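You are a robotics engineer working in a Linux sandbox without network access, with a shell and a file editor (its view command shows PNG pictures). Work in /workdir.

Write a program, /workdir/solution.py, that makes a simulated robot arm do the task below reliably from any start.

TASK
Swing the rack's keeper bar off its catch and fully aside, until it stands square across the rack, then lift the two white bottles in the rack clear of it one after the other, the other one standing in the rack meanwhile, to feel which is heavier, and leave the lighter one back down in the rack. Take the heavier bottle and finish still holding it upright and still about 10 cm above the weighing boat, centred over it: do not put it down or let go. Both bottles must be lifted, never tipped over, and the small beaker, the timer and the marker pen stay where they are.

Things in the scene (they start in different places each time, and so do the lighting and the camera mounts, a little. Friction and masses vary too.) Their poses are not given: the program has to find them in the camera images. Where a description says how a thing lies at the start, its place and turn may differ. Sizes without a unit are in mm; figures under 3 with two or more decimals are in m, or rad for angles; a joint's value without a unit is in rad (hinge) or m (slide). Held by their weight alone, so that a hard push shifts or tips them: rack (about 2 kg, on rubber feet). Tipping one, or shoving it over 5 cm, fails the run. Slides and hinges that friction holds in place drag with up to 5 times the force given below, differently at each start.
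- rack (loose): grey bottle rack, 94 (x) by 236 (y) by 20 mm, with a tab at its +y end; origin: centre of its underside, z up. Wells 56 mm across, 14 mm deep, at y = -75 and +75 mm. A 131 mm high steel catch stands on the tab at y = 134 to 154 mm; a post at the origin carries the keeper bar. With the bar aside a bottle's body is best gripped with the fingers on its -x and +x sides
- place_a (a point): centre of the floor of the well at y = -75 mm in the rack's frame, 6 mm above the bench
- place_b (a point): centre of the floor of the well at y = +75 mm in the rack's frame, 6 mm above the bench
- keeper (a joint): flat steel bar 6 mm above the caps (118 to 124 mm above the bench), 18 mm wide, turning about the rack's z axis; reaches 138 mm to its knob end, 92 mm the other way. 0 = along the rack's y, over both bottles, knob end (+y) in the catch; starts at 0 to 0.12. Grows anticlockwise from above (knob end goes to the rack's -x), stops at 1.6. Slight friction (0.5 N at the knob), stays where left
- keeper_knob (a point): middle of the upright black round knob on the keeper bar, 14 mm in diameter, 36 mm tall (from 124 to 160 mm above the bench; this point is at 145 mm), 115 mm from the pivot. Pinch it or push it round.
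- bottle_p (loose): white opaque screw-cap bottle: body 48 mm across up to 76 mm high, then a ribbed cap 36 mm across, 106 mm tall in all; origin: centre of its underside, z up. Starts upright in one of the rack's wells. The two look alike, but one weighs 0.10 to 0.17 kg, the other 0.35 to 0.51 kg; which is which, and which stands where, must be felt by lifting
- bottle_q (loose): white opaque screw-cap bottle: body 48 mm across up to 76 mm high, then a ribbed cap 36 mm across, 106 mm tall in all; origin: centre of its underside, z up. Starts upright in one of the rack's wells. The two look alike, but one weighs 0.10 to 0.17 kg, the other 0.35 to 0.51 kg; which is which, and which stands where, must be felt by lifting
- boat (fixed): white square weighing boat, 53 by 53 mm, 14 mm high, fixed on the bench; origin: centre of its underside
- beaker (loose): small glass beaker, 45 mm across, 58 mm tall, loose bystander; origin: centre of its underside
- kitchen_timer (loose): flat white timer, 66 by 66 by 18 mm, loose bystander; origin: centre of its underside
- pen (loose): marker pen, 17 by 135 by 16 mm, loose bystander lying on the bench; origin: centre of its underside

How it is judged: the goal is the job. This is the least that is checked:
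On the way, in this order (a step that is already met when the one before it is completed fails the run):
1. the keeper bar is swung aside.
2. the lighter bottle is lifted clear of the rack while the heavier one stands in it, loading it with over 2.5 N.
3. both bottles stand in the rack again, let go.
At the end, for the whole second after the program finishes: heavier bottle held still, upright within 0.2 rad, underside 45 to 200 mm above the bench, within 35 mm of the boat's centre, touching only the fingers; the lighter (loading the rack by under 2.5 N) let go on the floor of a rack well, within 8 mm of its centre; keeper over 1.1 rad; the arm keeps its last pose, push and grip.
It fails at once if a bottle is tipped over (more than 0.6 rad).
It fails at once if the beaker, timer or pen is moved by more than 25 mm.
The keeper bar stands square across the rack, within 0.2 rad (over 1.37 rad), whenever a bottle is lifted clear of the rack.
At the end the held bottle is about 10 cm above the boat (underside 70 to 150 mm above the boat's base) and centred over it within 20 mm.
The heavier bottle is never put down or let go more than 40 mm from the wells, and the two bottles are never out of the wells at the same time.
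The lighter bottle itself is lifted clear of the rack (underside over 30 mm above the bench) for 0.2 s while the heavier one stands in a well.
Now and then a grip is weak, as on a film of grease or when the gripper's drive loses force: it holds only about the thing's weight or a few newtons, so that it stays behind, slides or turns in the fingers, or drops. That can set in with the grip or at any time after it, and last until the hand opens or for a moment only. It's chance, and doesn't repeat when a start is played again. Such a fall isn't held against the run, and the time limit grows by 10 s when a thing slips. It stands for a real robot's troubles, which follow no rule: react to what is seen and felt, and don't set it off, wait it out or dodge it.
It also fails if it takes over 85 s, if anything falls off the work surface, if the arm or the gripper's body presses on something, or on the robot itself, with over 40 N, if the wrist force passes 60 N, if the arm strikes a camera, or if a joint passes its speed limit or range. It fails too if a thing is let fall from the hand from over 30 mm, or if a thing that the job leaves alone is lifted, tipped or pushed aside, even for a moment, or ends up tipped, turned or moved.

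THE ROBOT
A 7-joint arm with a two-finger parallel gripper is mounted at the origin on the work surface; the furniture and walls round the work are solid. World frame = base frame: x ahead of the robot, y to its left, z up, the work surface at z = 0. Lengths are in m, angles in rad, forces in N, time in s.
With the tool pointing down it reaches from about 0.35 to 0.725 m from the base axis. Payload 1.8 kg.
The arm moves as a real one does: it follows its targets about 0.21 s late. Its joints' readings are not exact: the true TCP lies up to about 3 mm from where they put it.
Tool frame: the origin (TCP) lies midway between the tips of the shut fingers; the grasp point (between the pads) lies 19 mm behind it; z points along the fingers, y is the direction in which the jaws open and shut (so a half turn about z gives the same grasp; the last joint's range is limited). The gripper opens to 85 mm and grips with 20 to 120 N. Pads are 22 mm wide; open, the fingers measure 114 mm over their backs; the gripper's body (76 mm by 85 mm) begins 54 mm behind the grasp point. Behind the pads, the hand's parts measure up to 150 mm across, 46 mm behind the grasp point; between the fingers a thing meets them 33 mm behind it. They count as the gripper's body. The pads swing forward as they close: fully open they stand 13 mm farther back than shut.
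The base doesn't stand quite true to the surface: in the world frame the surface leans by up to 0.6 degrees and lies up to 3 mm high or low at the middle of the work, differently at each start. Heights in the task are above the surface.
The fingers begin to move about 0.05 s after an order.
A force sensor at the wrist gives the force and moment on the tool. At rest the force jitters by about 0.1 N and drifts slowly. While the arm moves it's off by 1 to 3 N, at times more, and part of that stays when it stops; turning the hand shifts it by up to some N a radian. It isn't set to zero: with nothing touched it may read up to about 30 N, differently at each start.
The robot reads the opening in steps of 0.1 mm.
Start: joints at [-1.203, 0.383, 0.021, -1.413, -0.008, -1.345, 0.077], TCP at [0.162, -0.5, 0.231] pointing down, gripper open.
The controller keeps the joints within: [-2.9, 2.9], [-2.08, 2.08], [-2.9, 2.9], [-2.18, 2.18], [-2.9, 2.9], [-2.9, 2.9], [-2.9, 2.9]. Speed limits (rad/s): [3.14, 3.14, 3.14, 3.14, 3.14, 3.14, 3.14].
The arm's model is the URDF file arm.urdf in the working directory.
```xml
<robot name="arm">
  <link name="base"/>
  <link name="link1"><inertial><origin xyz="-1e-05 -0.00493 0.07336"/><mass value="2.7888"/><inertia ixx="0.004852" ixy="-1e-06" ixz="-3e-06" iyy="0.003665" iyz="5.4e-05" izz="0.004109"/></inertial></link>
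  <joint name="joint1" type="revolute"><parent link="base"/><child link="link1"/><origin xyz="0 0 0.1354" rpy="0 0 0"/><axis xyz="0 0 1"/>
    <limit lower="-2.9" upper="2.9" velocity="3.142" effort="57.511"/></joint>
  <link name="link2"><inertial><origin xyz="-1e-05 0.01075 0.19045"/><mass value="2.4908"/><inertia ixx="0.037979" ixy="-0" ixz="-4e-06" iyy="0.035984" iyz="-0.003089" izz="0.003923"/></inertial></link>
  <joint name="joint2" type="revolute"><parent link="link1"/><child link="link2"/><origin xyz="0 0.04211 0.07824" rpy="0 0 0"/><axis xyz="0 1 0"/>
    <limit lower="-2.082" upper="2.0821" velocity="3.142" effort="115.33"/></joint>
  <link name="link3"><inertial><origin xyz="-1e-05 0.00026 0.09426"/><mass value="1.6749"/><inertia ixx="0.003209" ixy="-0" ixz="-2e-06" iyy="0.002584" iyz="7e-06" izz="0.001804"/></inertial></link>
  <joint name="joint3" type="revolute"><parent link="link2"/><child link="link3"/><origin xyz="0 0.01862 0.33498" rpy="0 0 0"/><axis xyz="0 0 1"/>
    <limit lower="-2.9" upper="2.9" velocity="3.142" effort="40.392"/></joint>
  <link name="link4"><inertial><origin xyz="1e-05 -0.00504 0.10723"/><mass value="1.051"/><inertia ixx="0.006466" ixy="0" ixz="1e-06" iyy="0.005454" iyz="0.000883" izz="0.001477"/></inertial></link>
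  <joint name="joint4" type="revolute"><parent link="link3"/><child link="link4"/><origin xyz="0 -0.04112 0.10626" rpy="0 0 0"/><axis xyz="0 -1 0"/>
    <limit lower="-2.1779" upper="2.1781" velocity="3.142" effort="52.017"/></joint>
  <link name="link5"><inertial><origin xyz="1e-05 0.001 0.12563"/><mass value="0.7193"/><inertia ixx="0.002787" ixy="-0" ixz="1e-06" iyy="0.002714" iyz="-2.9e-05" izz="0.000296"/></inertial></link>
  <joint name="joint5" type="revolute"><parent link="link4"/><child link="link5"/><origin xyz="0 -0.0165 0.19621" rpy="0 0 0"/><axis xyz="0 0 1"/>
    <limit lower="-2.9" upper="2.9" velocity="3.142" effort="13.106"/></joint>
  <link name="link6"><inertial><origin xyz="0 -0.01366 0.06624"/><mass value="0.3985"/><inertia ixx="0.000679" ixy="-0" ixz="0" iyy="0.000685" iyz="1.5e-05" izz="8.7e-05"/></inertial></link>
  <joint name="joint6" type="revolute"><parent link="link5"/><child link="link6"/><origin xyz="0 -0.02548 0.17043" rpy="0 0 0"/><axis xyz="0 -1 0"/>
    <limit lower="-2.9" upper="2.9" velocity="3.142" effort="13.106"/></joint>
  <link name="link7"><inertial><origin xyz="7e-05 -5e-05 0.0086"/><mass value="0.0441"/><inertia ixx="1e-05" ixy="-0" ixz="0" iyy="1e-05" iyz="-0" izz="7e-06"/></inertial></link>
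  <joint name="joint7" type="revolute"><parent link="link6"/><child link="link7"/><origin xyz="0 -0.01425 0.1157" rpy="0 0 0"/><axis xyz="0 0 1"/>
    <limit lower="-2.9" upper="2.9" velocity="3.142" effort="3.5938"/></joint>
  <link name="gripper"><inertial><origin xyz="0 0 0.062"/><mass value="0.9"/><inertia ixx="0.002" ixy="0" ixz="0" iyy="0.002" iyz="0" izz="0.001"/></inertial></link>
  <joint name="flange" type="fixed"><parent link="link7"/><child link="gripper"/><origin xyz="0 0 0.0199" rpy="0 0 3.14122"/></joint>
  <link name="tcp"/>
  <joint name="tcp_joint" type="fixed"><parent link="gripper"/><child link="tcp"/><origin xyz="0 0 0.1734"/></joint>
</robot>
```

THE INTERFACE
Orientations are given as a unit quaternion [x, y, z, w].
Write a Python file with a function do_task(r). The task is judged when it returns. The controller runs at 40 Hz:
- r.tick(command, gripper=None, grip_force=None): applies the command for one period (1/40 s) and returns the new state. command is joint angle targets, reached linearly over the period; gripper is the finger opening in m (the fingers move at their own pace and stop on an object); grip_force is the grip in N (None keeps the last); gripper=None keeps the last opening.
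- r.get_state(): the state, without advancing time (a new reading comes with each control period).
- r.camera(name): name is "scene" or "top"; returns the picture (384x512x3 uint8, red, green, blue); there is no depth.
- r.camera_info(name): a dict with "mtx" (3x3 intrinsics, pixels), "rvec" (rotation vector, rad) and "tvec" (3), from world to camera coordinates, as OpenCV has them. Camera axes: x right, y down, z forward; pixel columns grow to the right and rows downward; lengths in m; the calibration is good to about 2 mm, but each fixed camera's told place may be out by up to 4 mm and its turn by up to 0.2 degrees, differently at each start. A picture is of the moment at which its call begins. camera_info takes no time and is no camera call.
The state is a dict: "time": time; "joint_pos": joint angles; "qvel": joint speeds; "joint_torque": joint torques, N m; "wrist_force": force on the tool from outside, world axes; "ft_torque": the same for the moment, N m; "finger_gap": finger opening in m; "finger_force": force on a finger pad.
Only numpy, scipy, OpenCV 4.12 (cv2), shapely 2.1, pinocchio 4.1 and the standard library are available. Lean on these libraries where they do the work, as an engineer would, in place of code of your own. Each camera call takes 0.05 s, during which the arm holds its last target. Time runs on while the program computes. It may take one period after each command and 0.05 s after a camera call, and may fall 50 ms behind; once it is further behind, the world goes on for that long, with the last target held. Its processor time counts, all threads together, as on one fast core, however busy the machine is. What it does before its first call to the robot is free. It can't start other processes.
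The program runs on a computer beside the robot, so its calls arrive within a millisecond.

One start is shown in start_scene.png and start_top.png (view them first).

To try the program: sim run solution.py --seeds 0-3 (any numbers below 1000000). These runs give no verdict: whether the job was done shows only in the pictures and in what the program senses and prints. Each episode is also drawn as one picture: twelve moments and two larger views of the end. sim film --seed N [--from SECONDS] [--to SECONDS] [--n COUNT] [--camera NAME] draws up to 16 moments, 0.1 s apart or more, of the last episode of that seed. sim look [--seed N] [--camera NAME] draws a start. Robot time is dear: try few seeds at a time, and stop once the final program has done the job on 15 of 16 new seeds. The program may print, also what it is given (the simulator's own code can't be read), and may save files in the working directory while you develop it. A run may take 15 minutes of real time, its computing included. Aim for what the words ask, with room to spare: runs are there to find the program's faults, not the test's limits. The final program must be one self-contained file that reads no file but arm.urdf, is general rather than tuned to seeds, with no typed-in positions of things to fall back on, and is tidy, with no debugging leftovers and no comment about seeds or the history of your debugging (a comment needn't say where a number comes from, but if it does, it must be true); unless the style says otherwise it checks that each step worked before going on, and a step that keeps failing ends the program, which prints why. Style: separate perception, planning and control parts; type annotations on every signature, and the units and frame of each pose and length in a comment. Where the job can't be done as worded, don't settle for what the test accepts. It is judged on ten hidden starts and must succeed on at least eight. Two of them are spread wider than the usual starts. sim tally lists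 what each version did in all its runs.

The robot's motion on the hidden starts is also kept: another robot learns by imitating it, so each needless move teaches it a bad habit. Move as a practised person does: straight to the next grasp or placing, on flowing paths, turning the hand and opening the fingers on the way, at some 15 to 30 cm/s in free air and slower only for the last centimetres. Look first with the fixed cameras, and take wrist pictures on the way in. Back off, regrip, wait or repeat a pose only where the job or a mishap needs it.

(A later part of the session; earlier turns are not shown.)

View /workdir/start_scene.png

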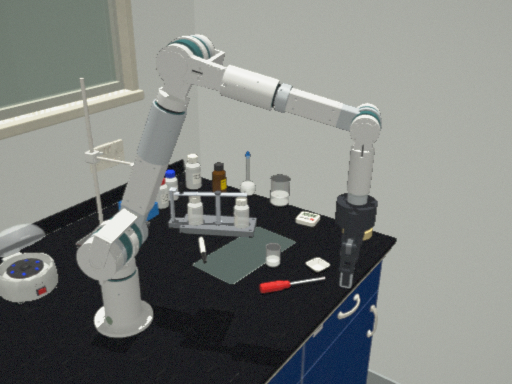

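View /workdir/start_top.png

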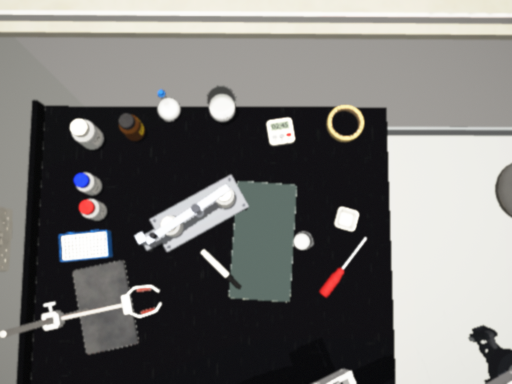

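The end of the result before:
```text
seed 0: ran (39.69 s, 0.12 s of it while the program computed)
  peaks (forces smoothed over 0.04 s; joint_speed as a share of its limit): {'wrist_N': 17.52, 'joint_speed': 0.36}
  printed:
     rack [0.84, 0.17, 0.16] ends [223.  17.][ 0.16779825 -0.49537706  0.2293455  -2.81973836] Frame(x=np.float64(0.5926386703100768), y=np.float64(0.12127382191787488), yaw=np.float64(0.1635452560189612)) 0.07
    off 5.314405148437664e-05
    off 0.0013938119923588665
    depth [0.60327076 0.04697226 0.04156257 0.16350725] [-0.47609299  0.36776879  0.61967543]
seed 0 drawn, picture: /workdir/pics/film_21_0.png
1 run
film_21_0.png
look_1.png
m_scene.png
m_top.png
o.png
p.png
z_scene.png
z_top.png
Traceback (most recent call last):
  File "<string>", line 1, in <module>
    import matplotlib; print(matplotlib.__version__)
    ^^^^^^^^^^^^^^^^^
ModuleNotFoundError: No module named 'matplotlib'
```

```bash
cd /workdir; cat > dev/plot.py <<'E'
import pickle,sys,cv2,numpy as np
log,yaw=pickle.load(open(sys.argv[1],'rb')); t=np.array([l['time'] for l in log])
t0=float(sys.argv[2]) if len(sys.argv)>2 else 0; t1=float(sys.argv[3]) if len(sys.argv)>3 else t[-1]
g=lambda k:np.array([l[k] for l in log]); R=np.array([[np.cos(yaw),np.sin(yaw),0],[-np.sin(yaw),np.cos(yaw),0],[0,0,1]])
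F=g('wrist_force'); F=(F-F[:3].mean(0))@R.T; M=g('ft_torque'); M=(M-M[:3].mean(0))@R.T
v=np.linalg.norm(np.gradient(g('cmd')[:,:3],t,axis=0),axis=1)
rows=[('F rack xyz',F),('Fz',F[:,2:]),('M',M),('tcp-cmd mm',np.clip((g('tcp')-g('cmd'))[:,:3]@R.T*1e3,-4,4)),('z mm, speed',np.c_[g('cmd')[:,2],g('tcp')[:,2],v]*1e3),('gap, cmd, ff',np.c_[g('finger_gap')*1e3,g('g')*1e3,g('finger_force')])]
W,H=1900,230; im=np.full((H*len(rows),W,3),255,np.uint8); m=(t>=t0)&(t<=t1); X=lambda x:np.int32(60+(x-t0)/(t1-t0)*(W-70))
for i,(n,y) in enumerate(rows):
    lo,hi=y[m].min(),y[m].max()+1e-9; Y=lambda y:np.int32(i*H+H-10-(y-lo)/(hi-lo)*(H-30))
    st=10**np.floor(np.log10((hi-lo)/2)); st*=2 if (hi-lo)/st>10 else 1
    for u in np.arange(np.ceil(lo/st)*st,hi,st): cv2.line(im,(60,Y(u)),(W,Y(u)),(225,)*3); cv2.putText(im,'%.3g'%round(u,6),(2,Y(u)+4),0,.4,(0,0,0))
    for k in range(y.shape[1]): cv2.polylines(im,[np.c_[X(t[m]),Y(y[m,k])]],0,[(0,0,255),(0,160,0),(255,0,0)][k],1,cv2.LINE_AA)
    cv2.putText(im,n,(70,i*H+28),0,.5,(0,0,0))
p=None
for k,l in enumerate(log):
    if l['tag']!=p and m[k]: cv2.line(im,(X(t[k]),0),(X(t[k]),H*len(rows)),(190,)*3); cv2.putText(im,l['tag'],(X(t[k]),10+(k%2)*0),0,.4,(0,0,0))
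    p=l['tag']
for u in range(int(np.ceil(t0)),int(t1)+1): cv2.putText(im,str(u),(X(u),H*len(rows)-1),0,.4,(0,0,0))
cv2.imwrite('pics/plot.png',im)
E
python dev/plot.py dev/log.pkl
```

View /workdir/pics/plot.png

View /workdir/pics/film_21_0.png

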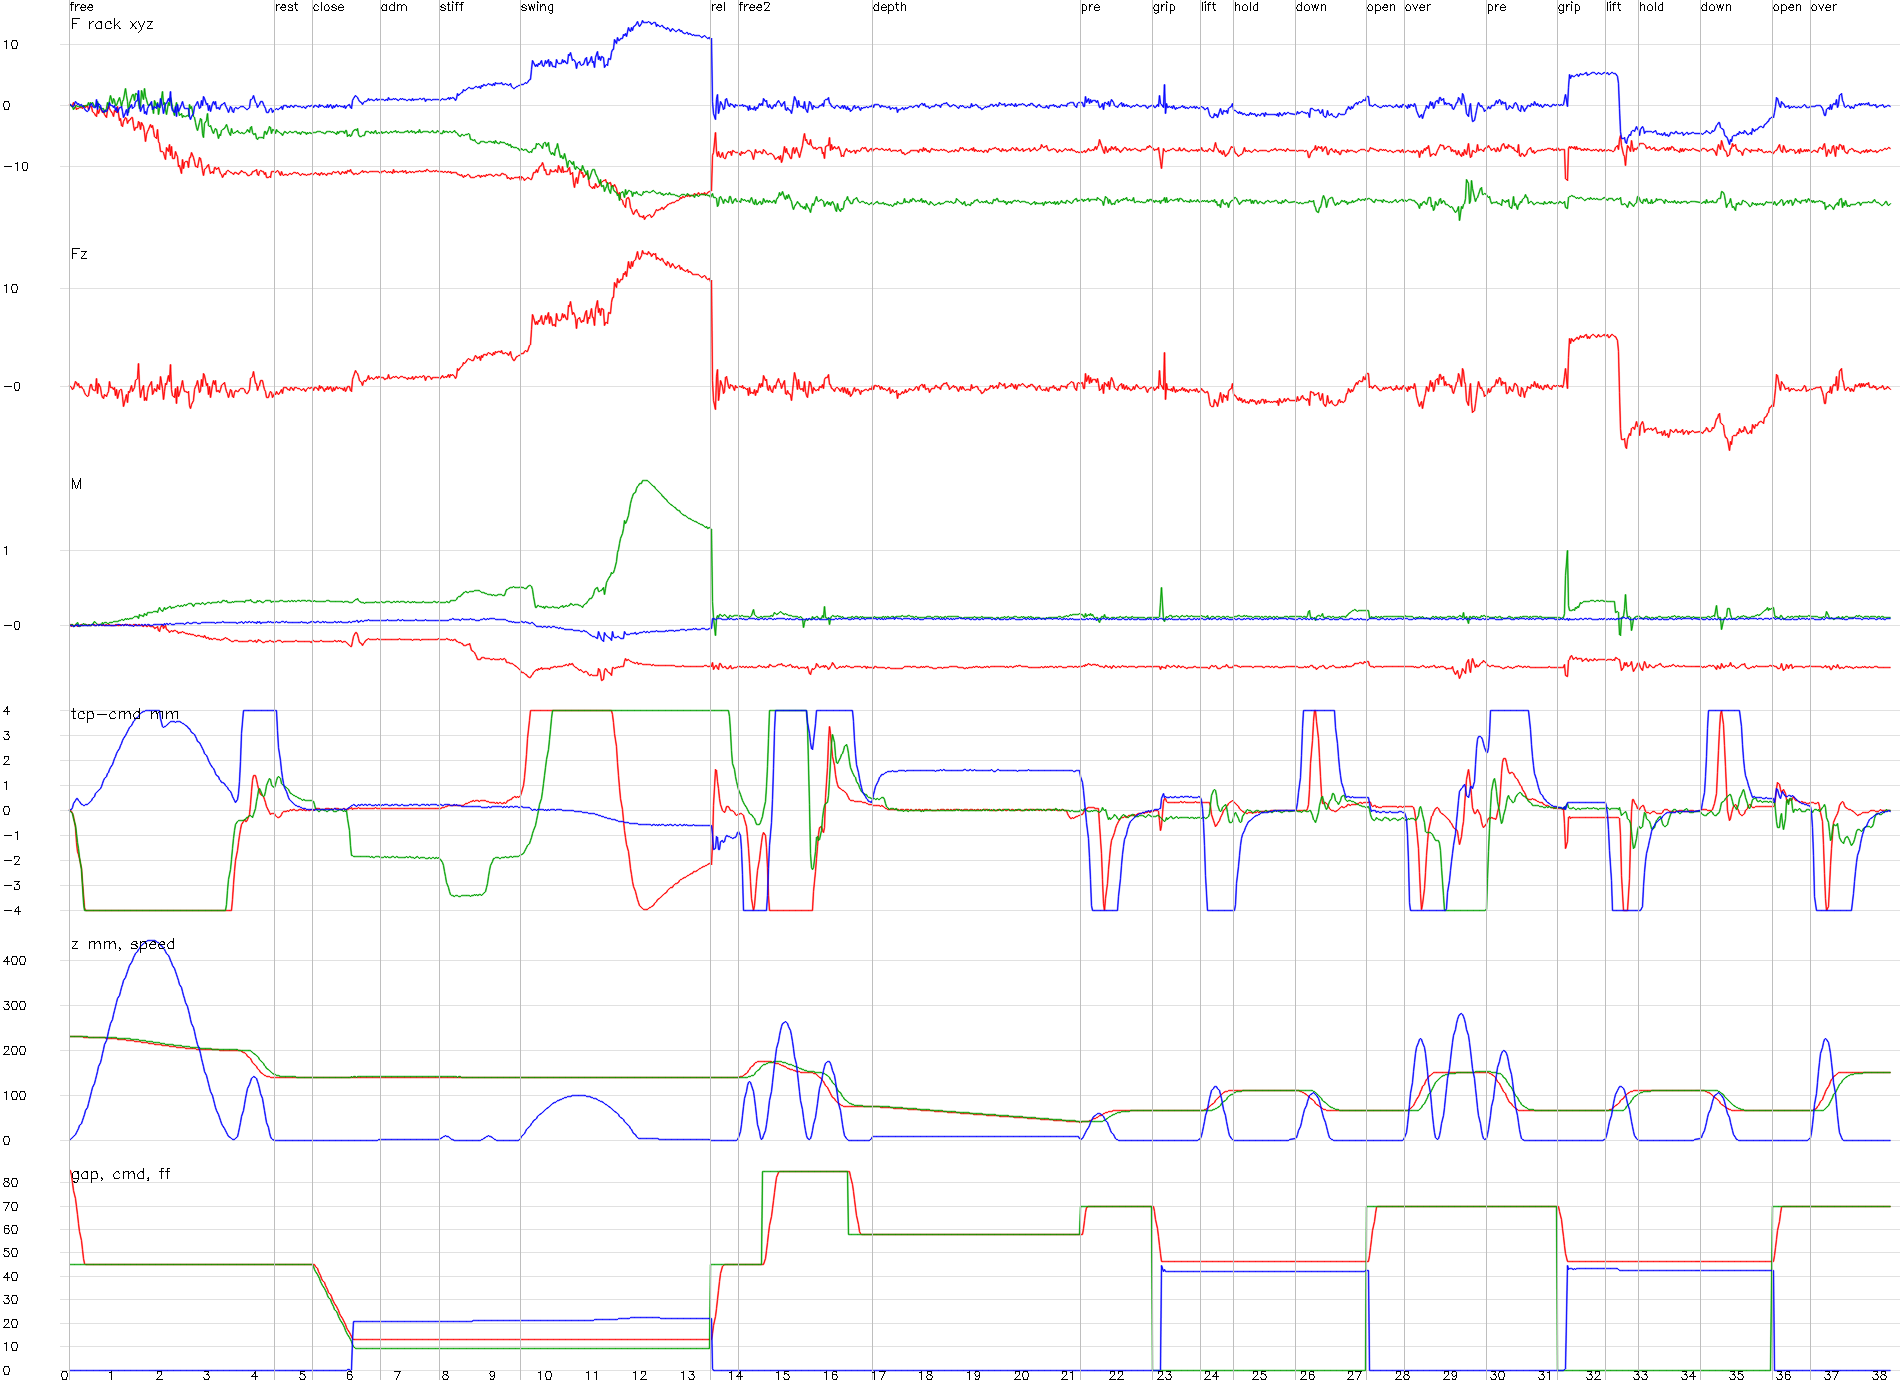

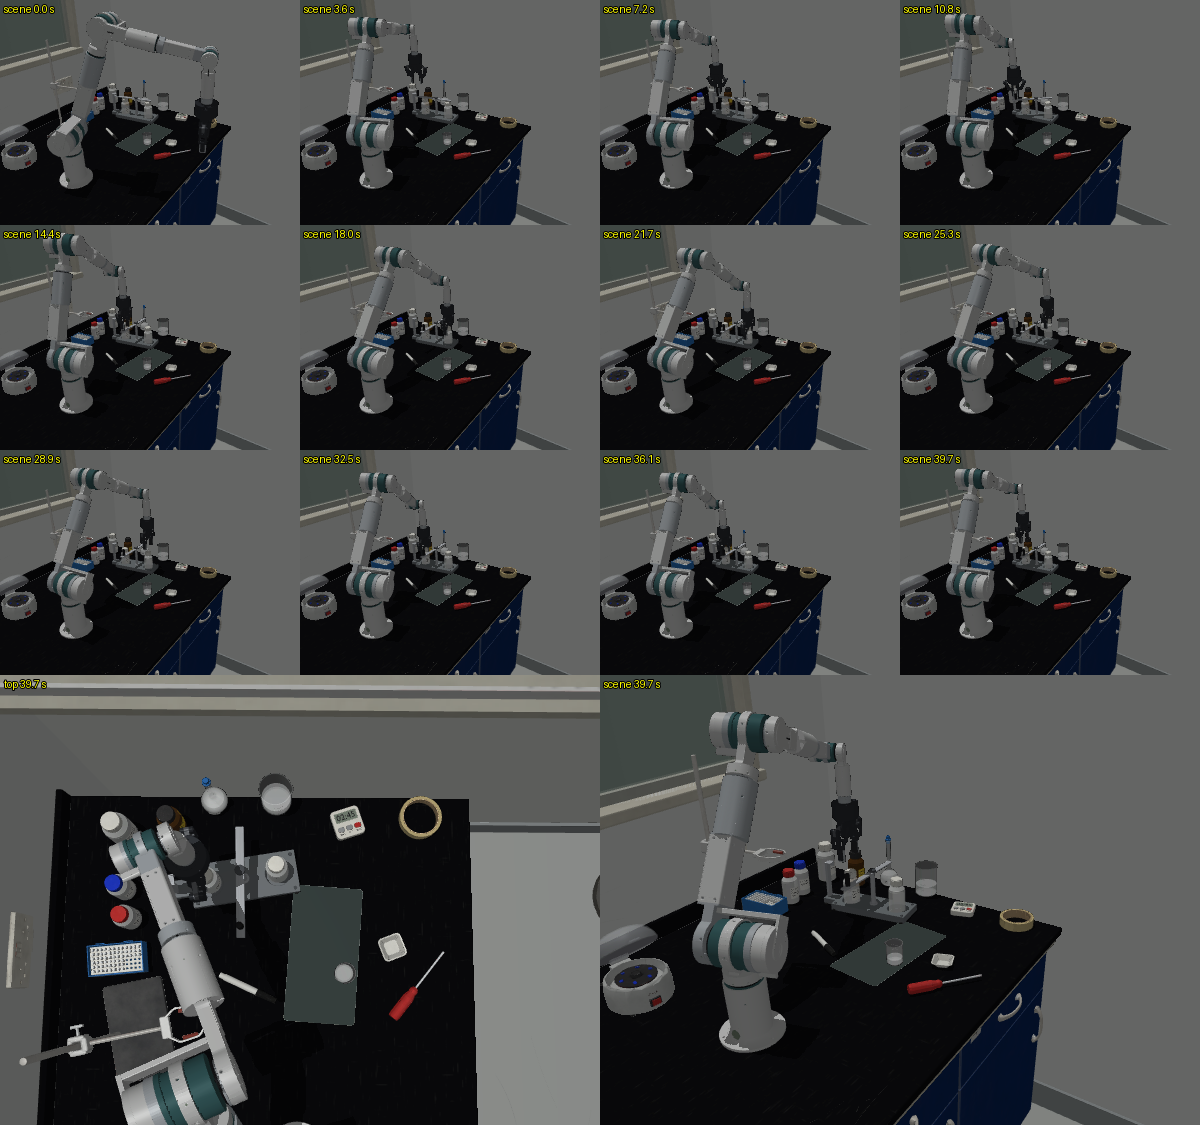

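```bash
cd /workdir; cat > dev/tab.py <<'E'
import pickle,sys,numpy as np
np.set_printoptions(precision=2,suppress=True,linewidth=200,floatmode='fixed',sign=' ')
log,yaw=pickle.load(open(sys.argv[1],'rb')); t0,t1,st=map(float,sys.argv[2:5])
R=np.array([[np.cos(yaw),np.sin(yaw),0],[-np.sin(yaw),np.cos(yaw),0],[0,0,1]])
def Rz(a): return np.array([[np.cos(a),-np.sin(a),0],[np.sin(a),np.cos(a),0],[0,0,1]])
b=np.mean([Rz(-l['tcp'][3])@l['wrist_force'] for l in log[:4]],0)
for l in [l for l in log if t0<=l['time']<=t1][::int(st)]:
    print('%.2f %-7s'%(l['time'],l['tag']),'z %.1f'%(l['tcp'][2]*1e3),'err',R@(l['tcp']-l['cmd'])[:3]*1e3,'F',R@(l['wrist_force']-Rz(l['tcp'][3])@b),'dq',(l['joint_pos']-l['q'])*1e3,'gap %.1f ff %.1f'%(l['finger_gap']*1e3,l['finger_force']))
E
python dev/tab.py dev/log.pkl 4 15 7; python dev/tab.py dev/log.pkl 23.3 23.9 1;  python dev/tab.py dev/log.pkl 31.5 32.1 1
python - <<'E'
import pickle,numpy as np
log,yaw=pickle.load(open('/workdir/dev/log.pkl','rb'))
print(log[200]['joint_pos'],log[-1]['joint_pos'])
E
```

```text
4.02 free    z 197.0 err [ 0.76 -0.27 20.09] F [-5.12 -3.00  1.01] dq [  0.50 -10.36   0.18  38.46   0.15 -47.03  -0.81] gap 45.0 ff 0.0
4.19 free    z 179.3 err [  0.73   0.87  25.77] F [-4.57 -4.76  0.13] dq [  1.03 -15.64   0.64  46.17   2.88 -59.82  -2.60] gap 45.0 ff 0.0
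4.37 free    z 157.2 err [-0.01  1.19 16.24] F [-5.64 -3.51 -1.06] dq [  1.27 -10.92   0.90  27.69   2.29 -38.93  -1.81] gap 45.0 ff 0.0
4.54 rest    z 144.1 err [-0.25  1.16  4.07] F [-4.55 -3.54 -0.48] dq [  1.23  -2.64   0.88   7.20   0.61 -10.55  -0.61] gap 45.0 ff 0.0
4.72 rest    z 140.9 err [-0.07  0.94  0.88] F [-5.04 -3.88 -0.04] dq [ 0.90 -0.63  0.87  1.50 -0.18 -1.91 -0.17] gap 45.0 ff 0.0
4.89 rest    z 140.3 err [ 0.01  0.59  0.27] F [-4.85 -3.95 -0.35] dq [ 0.33 -0.28  0.85  0.35 -0.31 -0.29 -0.08] gap 45.0 ff 0.0
5.07 rest    z 140.1 err [ 0.00  0.43  0.08] F [-5.07 -4.07 -0.32] dq [ 0.03 -0.11  0.88  0.11 -0.27 -0.04 -0.00] gap 45.0 ff 0.0
5.24 rest    z 140.0 err [-0.01  0.37  0.03] F [-5.15 -3.99 -0.11] dq [-0.01 -0.05  0.84  0.05 -0.30 -0.01 -0.00] gap 45.0 ff 0.0
5.42 close   z 140.0 err [ 0.07 -0.07  0.03] F [-4.94 -3.82 -0.34] dq [-0.07  0.00  0.14  0.05 -0.44  0.03 -0.01] gap 42.2 ff 0.0
5.59 close   z 140.0 err [ 0.05 -0.07  0.01] F [-5.27 -3.82 -0.27] dq [-0.05  0.01  0.11  0.02 -0.37  0.02 -0.02] gap 35.2 ff 0.0
5.77 close   z 140.0 err [ 0.07 -0.07  0.04] F [-4.81 -4.00 -0.38] dq [-0.05 -0.02  0.10  0.06 -0.35  0.01 -0.02] gap 28.2 ff 0.0
5.94 close   z 140.0 err [ 0.06 -0.06  0.05] F [-4.80 -3.91 -0.36] dq [-0.05 -0.03  0.09  0.06 -0.31  0.01 -0.03] gap 21.2 ff 0.0
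6.12 close   z 140.2 err [ 0.08 -1.82  0.18] F [-4.75 -4.52 -0.48] dq [-0.90 -0.05 -0.52  0.04 -3.18 -1.49 -3.21] gap 14.2 ff 0.1
6.29 close   z 140.2 err [ 0.07 -1.87  0.20] F [-4.96 -4.64  0.66] dq [-1.61 -0.12 -0.54  0.10 -1.77 -1.47 -3.38] gap 13.1 ff 20.7
6.47 close   z 140.2 err [ 0.05 -1.86  0.21] F [-4.78 -3.89  1.20] dq [-1.96 -0.18 -0.56  0.13 -0.99 -1.46 -1.77] gap 13.1 ff 20.7
6.64 close   z 140.2 err [ 0.07 -1.86  0.20] F [-4.54 -4.15  1.13] dq [-1.88 -0.14 -0.54  0.13 -1.19 -1.44 -1.63] gap 13.1 ff 20.7
6.82 adm     z 140.2 err [ 0.06 -1.85  0.22] F [-4.47 -3.93  0.84] dq [-1.88 -0.17 -0.51  0.14 -1.20 -1.48 -1.63] gap 13.1 ff 20.7
6.99 adm     z 140.2 err [ 0.06 -1.87  0.19] F [-4.34 -3.90  1.11] dq [-1.90 -0.12 -0.53  0.13 -1.19 -1.47 -1.63] gap 13.1 ff 20.7
7.17 adm     z 140.2 err [ 0.06 -1.89  0.22] F [-4.64 -3.93  1.08] dq [-1.88 -0.18 -0.55  0.12 -1.23 -1.47 -1.67] gap 13.1 ff 20.7
7.34 adm     z 140.2 err [ 0.05 -1.88  0.21] F [-4.66 -4.08  0.94] dq [-1.90 -0.17 -0.54  0.10 -1.19 -1.46 -1.64] gap 13.1 ff 20.7
7.52 adm     z 140.2 err [ 0.05 -1.90  0.19] F [-4.62 -4.05  0.98] dq [-1.92 -0.15 -0.56  0.10 -1.18 -1.46 -1.66] gap 13.1 ff 20.7
7.69 adm     z 140.2 err [ 0.07 -1.92  0.21] F [-4.22 -3.80  0.97] dq [-1.96 -0.16 -0.56  0.13 -1.22 -1.47 -1.68] gap 13.1 ff 20.7
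7.87 adm     z 140.2 err [ 0.07 -1.93  0.20] F [-4.67 -4.01  0.96] dq [-1.97 -0.16 -0.53  0.10 -1.23 -1.45 -1.72] gap 13.1 ff 20.7
8.04 stiff   z 140.2 err [ 0.09 -2.24  0.19] F [-4.75 -3.75  0.96] dq [-2.46 -0.24 -0.55 -0.08 -1.23 -1.36 -2.24] gap 13.1 ff 20.7
8.22 stiff   z 140.2 err [ 0.17 -3.43  0.19] F [-4.89 -4.01  1.21] dq [-4.38 -0.68 -0.58 -0.85 -1.19 -1.03 -2.89] gap 13.1 ff 20.7
8.39 stiff   z 140.2 err [ 0.19 -3.44  0.18] F [-5.29 -4.60  1.98] dq [-3.76 -0.57 -0.67 -0.80 -2.36 -1.14 -1.06] gap 13.1 ff 20.8
8.57 stiff   z 140.2 err [ 0.31 -3.42  0.16] F [-5.18 -4.20  2.93] dq [-4.22 -0.54 -0.68 -0.73 -1.44 -0.74 -0.39] gap 13.1 ff 20.9
8.74 stiff   z 140.1 err [ 0.38 -3.39  0.15] F [-5.50 -5.71  3.15] dq [-2.50 -0.33 -0.94 -0.76 -4.57 -0.79 -0.08] gap 13.1 ff 21.0
8.92 stiff   z 140.1 err [ 0.38 -3.24  0.12] F [-5.36 -5.65  3.31] dq [-0.90 -0.15 -3.41 -0.63 -2.91 -0.17  0.13] gap 13.1 ff 21.0
9.09 stiff   z 140.1 err [ 0.29 -1.96  0.13] F [-5.38 -5.48  3.59] dq [ 1.68  0.31 -4.60  0.20 -1.80 -0.24  2.19] gap 13.1 ff 21.0
9.27 stiff   z 140.1 err [ 0.28 -1.91  0.13] F [-4.90 -5.59  3.76] dq [ 1.76  0.29 -5.11  0.24 -0.83 -0.07  1.34] gap 13.1 ff 21.0
9.44 stiff   z 140.1 err [ 0.42 -1.87  0.14] F [-5.88 -6.04  3.62] dq [ 1.67  0.32 -3.15  0.16 -4.27 -0.27  0.68] gap 13.1 ff 21.0
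9.62 stiff   z 140.1 err [ 0.52 -1.85  0.12] F [-5.56 -6.68  3.25] dq [ 1.01  0.35 -1.58  0.14 -5.80 -0.38  0.35] gap 13.1 ff 21.1
9.79 swing   z 140.1 err [ 2.23 -1.51  0.10] F [-5.71 -6.85  3.66] dq [ 0.12  4.24 -1.22  7.10 -4.83 -3.33 14.09] gap 13.1 ff 21.1
9.97 swing   z 140.0 err [ 8.35 -0.62  0.02] F [-4.75 -6.58  6.43] dq [-0.28 15.78 -1.42 26.95 -5.98 -8.32 60.81] gap 13.1 ff 21.3
10.14 swing   z 140.0 err [ 12.72   1.04   0.02] F [-3.53 -5.68  6.41] dq [  0.48  25.34  -1.64  43.44  -5.40 -14.42  96.96] gap 13.1 ff 21.3
10.32 swing   z 140.0 err [ 15.81   3.66   0.01] F [-4.20 -7.13  7.02] dq [  2.88  32.66  -1.72  55.63  -4.24 -18.99 129.20] gap 13.1 ff 21.2
10.49 swing   z 140.0 err [ 17.81   7.28   0.01] F [-3.84 -7.31  6.88] dq [  6.95  37.56  -1.53  63.32  -2.43 -21.00 157.00] gap 13.1 ff 21.2
10.67 swing   z 140.0 err [18.26 11.49 -0.02] F [-3.20 -7.40  8.35] dq [ 12.55  39.73  -1.14  66.07   0.08 -21.33 179.72] gap 13.1 ff 21.2
10.84 swing   z 140.0 err [17.25 15.87 -0.05] F [-4.55 -7.50  6.06] dq [ 18.82  39.06  -0.72  64.15   4.14 -20.08 196.67] gap 13.1 ff 21.2
11.02 swing   z 139.9 err [14.75 19.80 -0.09] F [-3.83 -7.89  7.69] dq [ 24.78  35.69  -0.24  58.02   9.57 -18.25 206.88] gap 13.1 ff 21.3
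11.19 swing   z 139.9 err [11.68 23.26 -0.13] F [-5.86 -6.67  7.19] dq [ 29.62  30.20   2.88  48.72  11.85 -15.43 209.88] gap 13.1 ff 21.4
11.37 swing   z 139.7 err [ 8.56 26.45 -0.27] F [-5.23 -8.80  8.06] dq [ 32.20  23.71   8.64  37.97  12.79 -11.83 203.38] gap 13.1 ff 21.4
11.54 swing   z 139.6 err [ 4.85 28.11 -0.36] F [-5.44 -9.22  7.54] dq [ 35.45  16.76   8.89  26.99  17.07  -9.26 186.83] gap 13.1 ff 21.5
11.72 swing   z 139.6 err [ 1.38 28.21 -0.45] F [-7.44 -8.95 10.75] dq [ 34.17  10.52   9.59  17.47  22.27  -8.50 160.20] gap 13.1 ff 21.8
11.89 swing   z 139.5 err [-1.36 26.63 -0.51] F [-8.55 -8.58 11.34] dq [ 28.63   5.76  10.43  10.45  27.60  -9.04 123.77] gap 13.1 ff 22.1
12.07 swing   z 139.4 err [-3.24 22.46 -0.56] F [-10.69  -8.07  13.13] dq [ 20.35   2.76  10.74   5.76  28.29 -10.67  78.44] gap 13.1 ff 22.4
12.24 swing   z 139.4 err [-3.97 17.89 -0.58] F [-11.66  -7.56  13.73] dq [ 11.50   1.28  10.90   3.37  27.81 -11.27  32.78] gap 13.1 ff 22.4
12.42 swing   z 139.4 err [-3.86 16.32 -0.61] F [-11.86  -7.56  13.40] dq [  8.61   1.06  11.04   2.90  26.98 -10.82  17.94] gap 13.1 ff 22.3
12.59 swing   z 139.4 err [-3.51 15.90 -0.61] F [-10.72  -7.68  13.03] dq [ 8.06  1.11 11.09  2.92 26.16 -9.97 15.00] gap 13.1 ff 22.2
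12.77 swing   z 139.4 err [-3.20 15.70 -0.61] F [-9.82 -8.09 12.73] dq [ 7.95  1.16 11.11  2.92 25.42 -9.10 14.40] gap 13.1 ff 22.1
12.94 swing   z 139.4 err [-2.93 15.50 -0.61] F [-9.19 -8.09 12.23] dq [ 7.85  1.18 11.10  2.90 24.76 -8.34 14.16] gap 13.1 ff 22.0
13.12 swing   z 139.4 err [-2.70 15.38 -0.61] F [-8.55 -8.15 11.90] dq [ 7.79  1.20 11.13  2.90 24.24 -7.70 14.07] gap 13.1 ff 21.9
13.29 swing   z 139.4 err [-2.47 15.25 -0.60] F [-8.36 -8.12 11.60] dq [ 7.72  1.24 11.13  2.94 23.77 -7.13 14.01] gap 13.1 ff 21.9
13.47 swing   z 139.4 err [-2.31 15.18 -0.62] F [-8.00 -7.97 11.20] dq [ 7.68  1.30 11.17  2.94 23.43 -6.67 13.91] gap 13.1 ff 21.8
13.64 rel     z 139.4 err [-2.15 15.08 -0.61] F [-7.69 -8.44 10.84] dq [ 7.63  1.30 11.16  2.95 23.06 -6.24 13.87] gap 13.1 ff 21.8
13.82 rel     z 138.4 err [ 0.87 12.54 -1.57] F [-1.15 -9.68 -1.31] dq [  6.15   2.49  11.25   0.99  14.20   4.87   7.62] gap 33.9 ff 0.0
13.99 rel     z 139.0 err [ 0.13  4.92 -1.03] F [-1.66 -9.14  1.12] dq [ 1.94  2.06  5.33  0.76  5.00  0.54  3.74] gap 45.0 ff 0.0
14.17 rel     z 138.9 err [-0.19  1.36 -1.10] F [-1.30 -8.61  0.15] dq [-1.00  2.01  1.95  0.11  3.37  0.13  1.85] gap 45.0 ff 0.0
14.34 free2   z 139.5 err [-0.23  0.31 -4.08] F [-1.36 -9.02 -0.11] dq [-0.98  4.40  0.78 -5.80  1.02  9.44  1.51] gap 45.0 ff 0.0
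14.52 free2   z 142.8 err [ -3.56  -0.17 -21.07] F [-1.23 -8.47 -0.51] dq [ -0.35  18.14   0.07 -37.26  -1.37  48.71   3.38] gap 45.0 ff 0.0
14.69 free2   z 160.5 err [ -1.62  -0.51 -14.44] F [-1.18 -9.12  0.01] dq [  0.39  11.56  -0.15 -26.61  -3.42  35.49   2.23] gap 45.0 ff 0.0
14.87 free2   z 172.0 err [-3.42  2.88 -2.35] F [-1.64 -9.23 -0.37] dq [  6.41  -4.57   0.00 -13.65   0.08   8.90   6.07] gap 58.2 ff 0.0
23.32 grip    z 65.5 err [ 0.30 -0.28  0.52] F [-0.95 -8.61 -0.13] dq [-0.00 -0.49 -0.39  0.62 -0.11 -0.12  0.03] gap 46.5 ff 42.2
23.34 grip    z 65.5 err [ 0.29 -0.34  0.52] F [-0.80 -8.89 -0.47] dq [-0.06 -0.52 -0.47  0.58 -0.05 -0.06  0.07] gap 46.5 ff 42.2
23.37 grip    z 65.5 err [ 0.30 -0.34  0.51] F [-0.80 -8.77  0.05] dq [-0.07 -0.50 -0.49  0.60 -0.02 -0.04  0.06] gap 46.5 ff 42.2
23.39 grip    z 65.5 err [ 0.31 -0.31  0.54] F [-1.09 -8.70 -0.58] dq [-0.03 -0.54 -0.42  0.60 -0.14 -0.06  0.08] gap 46.5 ff 42.2
23.42 grip    z 65.5 err [ 0.30 -0.27  0.51] F [-1.13 -8.67 -0.27] dq [ 0.02 -0.49 -0.40  0.59 -0.15 -0.08  0.05] gap 46.5 ff 42.2
23.44 grip    z 65.5 err [ 0.29 -0.29  0.50] F [-1.07 -8.48 -0.47] dq [ 0.01 -0.50 -0.43  0.56 -0.12 -0.07  0.04] gap 46.5 ff 42.2
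23.47 grip    z 65.5 err [ 0.31 -0.32  0.52] F [-1.03 -9.02 -0.36] dq [-0.06 -0.50 -0.44  0.61 -0.07 -0.07  0.09] gap 46.5 ff 42.2
23.49 grip    z 65.5 err [ 0.29 -0.31  0.49] F [-0.62 -8.55 -0.24] dq [-0.04 -0.48 -0.43  0.57 -0.08 -0.05  0.04] gap 46.5 ff 42.2
23.52 grip    z 65.5 err [ 0.32 -0.30  0.53] F [-1.10 -8.43 -0.29] dq [-0.01 -0.52 -0.40  0.61 -0.15 -0.05  0.04] gap 46.5 ff 42.2
23.54 grip    z 65.5 err [ 0.32 -0.29  0.52] F [-1.01 -8.64 -0.06] dq [ 0.02 -0.50 -0.44  0.63 -0.11 -0.06  0.07] gap 46.5 ff 42.2
23.57 grip    z 65.5 err [ 0.31 -0.30  0.50] F [-0.71 -8.93 -0.35] dq [-0.04 -0.47 -0.41  0.60 -0.11 -0.04  0.07] gap 46.5 ff 42.2
23.59 grip    z 65.5 err [ 0.32 -0.31  0.53] F [-0.70 -9.03 -0.16] dq [-0.01 -0.51 -0.46  0.65 -0.07 -0.08  0.07] gap 46.5 ff 42.2
23.62 grip    z 65.5 err [ 0.31 -0.30  0.52] F [-1.11 -8.88 -0.42] dq [-0.02 -0.51 -0.41  0.60 -0.12 -0.07  0.06] gap 46.5 ff 42.2
23.64 grip    z 65.5 err [ 0.31 -0.31  0.52] F [-1.08 -9.02 -0.23] dq [-0.02 -0.50 -0.43  0.61 -0.11 -0.06  0.06] gap 46.5 ff 42.2
23.67 grip    z 65.5 err [ 0.31 -0.29  0.53] F [-1.27 -8.94 -0.55] dq [ 0.01 -0.52 -0.45  0.62 -0.08 -0.07  0.07] gap 46.5 ff 42.2
23.69 grip    z 65.5 err [ 0.30 -0.34  0.52] F [-1.27 -9.13 -0.27] dq [-0.07 -0.51 -0.44  0.59 -0.10 -0.07  0.07] gap 46.5 ff 42.2
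23.72 grip    z 65.5 err [ 0.32 -0.30  0.52] F [-1.16 -8.74 -0.20] dq [-0.04 -0.50 -0.42  0.62 -0.08 -0.06  0.08] gap 46.5 ff 42.2
23.74 grip    z 65.5 err [ 0.30 -0.29  0.52] F [-0.95 -8.95 -0.37] dq [-0.01 -0.52 -0.41  0.59 -0.12 -0.08  0.06] gap 46.5 ff 42.2
23.77 grip    z 65.5 err [ 0.29 -0.29  0.50] F [-1.09 -8.97 -0.31] dq [-0.00 -0.48 -0.41  0.59 -0.12 -0.09  0.07] gap 46.5 ff 42.2
23.79 grip    z 65.5 err [ 0.31 -0.33  0.51] F [-1.15 -8.90 -0.22] dq [-0.07 -0.49 -0.43  0.62 -0.08 -0.06  0.07] gap 46.5 ff 42.2
23.82 grip    z 65.5 err [ 0.32 -0.30  0.52] F [-1.16 -9.02 -0.44] dq [-0.03 -0.48 -0.43  0.64 -0.07 -0.06  0.06] gap 46.5 ff 42.2
23.84 grip    z 65.5 err [ 0.30 -0.32  0.51] F [-0.98 -9.00 -0.08] dq [-0.04 -0.50 -0.43  0.58 -0.12 -0.04  0.03] gap 46.5 ff 42.2
23.87 grip    z 65.5 err [ 0.30 -0.30  0.50] F [-1.21 -8.72 -0.34] dq [-0.01 -0.49 -0.42  0.59 -0.14 -0.06  0.05] gap 46.5 ff 42.2
23.89 grip    z 65.5 err [ 0.31 -0.30  0.52] F [-0.94 -8.97 -0.52] dq [-0.03 -0.52 -0.42  0.60 -0.07 -0.06  0.06] gap 46.5 ff 42.2
31.52 grip    z 65.1 err [ 0.03  0.08  0.06] F [-0.91 -9.29 -0.01] dq [ 0.21 -0.04 -0.02  0.09 -0.17 -0.03  0.00] gap 60.7 ff 0.0
31.54 grip    z 65.1 err [ 0.04  0.11  0.08] F [-0.89 -9.12  0.24] dq [ 0.21 -0.07  0.02  0.10 -0.15 -0.03  0.01] gap 57.0 ff 0.0
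31.57 grip    z 65.2 err [-0.54  0.04  0.16] F [-0.91 -9.02  1.07] dq [ 0.19 -0.05  0.09  0.42  0.12 -2.37 -0.07] gap 53.2 ff 0.2
31.59 grip    z 65.0 err [-1.55  0.12  0.01] F [ -5.63 -10.02   1.90] dq [ 0.32 -0.38 -0.32 -0.54  1.91 -3.88  0.01] gap 49.6 ff 0.8
31.62 grip    z 65.3 err [-1.24  0.27  0.31] F [ -5.95 -10.14  -0.15] dq [ 0.19 -0.51 -0.04  0.20  1.93 -4.09  0.11] gap 46.5 ff 44.5
31.64 grip    z 65.3 err [-0.32  0.09  0.30] F [-0.69 -8.29  3.04] dq [ 0.45 -0.45 -0.08  0.05 -0.15 -1.28  0.15] gap 46.5 ff 42.8
31.67 grip    z 65.3 err [-0.28  0.08  0.31] F [-0.46 -8.14  5.04] dq [ 0.38 -0.54 -0.12 -0.09 -0.02 -0.96  0.10] gap 46.5 ff 43.2
31.69 grip    z 65.3 err [-0.32  0.05  0.31] F [-0.80 -8.12  4.46] dq [ 0.27 -0.52 -0.14 -0.02  0.22 -1.17  0.10] gap 46.5 ff 43.2
31.72 grip    z 65.3 err [-0.28  0.05  0.32] F [-0.49 -8.02  5.00] dq [ 0.29 -0.54 -0.16 -0.04  0.20 -1.02  0.09] gap 46.5 ff 43.3
31.74 grip    z 65.3 err [-0.32  0.08  0.31] F [-0.71 -8.22  4.73] dq [ 0.41 -0.53 -0.07 -0.08 -0.14 -1.14  0.15] gap 46.5 ff 43.1
31.77 grip    z 65.3 err [-0.31  0.07  0.31] F [-0.41 -8.17  4.84] dq [ 0.41 -0.54 -0.10 -0.09 -0.14 -1.10  0.17] gap 46.5 ff 43.3
31.79 grip    z 65.3 err [-0.31  0.03  0.29] F [-0.86 -8.27  4.93] dq [ 0.23 -0.52 -0.12 -0.08  0.17 -1.06  0.11] gap 46.5 ff 43.1
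31.82 grip    z 65.3 err [-0.30  0.03  0.30] F [-0.51 -8.44  5.14] dq [ 0.29 -0.53 -0.17 -0.09  0.15 -1.03  0.12] gap 46.5 ff 43.2
31.84 grip    z 65.3 err [-0.31  0.06  0.30] F [-0.93 -8.33  5.07] dq [ 0.39 -0.52 -0.09 -0.08 -0.12 -1.09  0.15] gap 46.5 ff 43.2
31.87 grip    z 65.3 err [-0.31  0.06  0.28] F [-0.82 -8.49  4.84] dq [ 0.37 -0.51 -0.11 -0.11 -0.05 -1.05  0.17] gap 46.5 ff 43.2
31.89 grip    z 65.3 err [-0.29  0.04  0.32] F [-0.81 -8.29  5.25] dq [ 0.26 -0.57 -0.15 -0.07  0.20 -1.02  0.09] gap 46.5 ff 43.2
31.92 grip    z 65.3 err [-0.29  0.05  0.31] F [-1.05 -8.39  5.13] dq [ 0.27 -0.56 -0.16 -0.10  0.19 -0.96  0.11] gap 46.5 ff 43.2
31.94 grip    z 65.3 err [-0.30  0.07  0.29] F [-0.99 -8.45  5.17] dq [ 0.39 -0.53 -0.13 -0.11 -0.03 -0.99  0.14] gap 46.5 ff 43.2
31.97 grip    z 65.3 err [-0.28  0.08  0.31] F [-1.15 -8.73  5.10] dq [ 0.36 -0.55 -0.11 -0.09  0.01 -0.97  0.16] gap 46.5 ff 43.2
31.99 grip    z 65.3 err [-0.30  0.06  0.28] F [-0.82 -8.77  5.30] dq [ 0.27 -0.53 -0.12 -0.12  0.20 -0.97  0.10] gap 46.5 ff 43.2
32.02 grip    z 65.3 err [-0.29  0.05  0.29] F [-1.04 -8.59  5.41] dq [ 0.28 -0.53 -0.16 -0.09  0.17 -0.96  0.12] gap 46.5 ff 43.2
32.04 grip    z 65.3 err [-0.29  0.08  0.31] F [-0.80 -8.42  5.02] dq [ 0.36 -0.54 -0.10 -0.08  0.02 -1.00  0.13] gap 46.5 ff 43.2
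32.07 grip    z 65.3 err [-0.30  0.07  0.28] F [-0.94 -8.56  5.17] dq [ 0.34 -0.52 -0.10 -0.12  0.01 -0.98  0.14] gap 46.5 ff 43.2
32.09 grip    z 65.3 err [-0.30  0.07  0.29] F [-0.88 -8.58  5.03] dq [ 0.30 -0.54 -0.14 -0.10  0.21 -0.96  0.14] gap 46.5 ff 43.2
[ 0.3958382   0.62649007  0.09512577 -1.2770505  -0.05866567 -1.24054786
  0.25808041] [ 0.31490953  0.61299073  0.1201538  -1.27131311 -0.07244107 -1.26153961
 -1.29834875]
```

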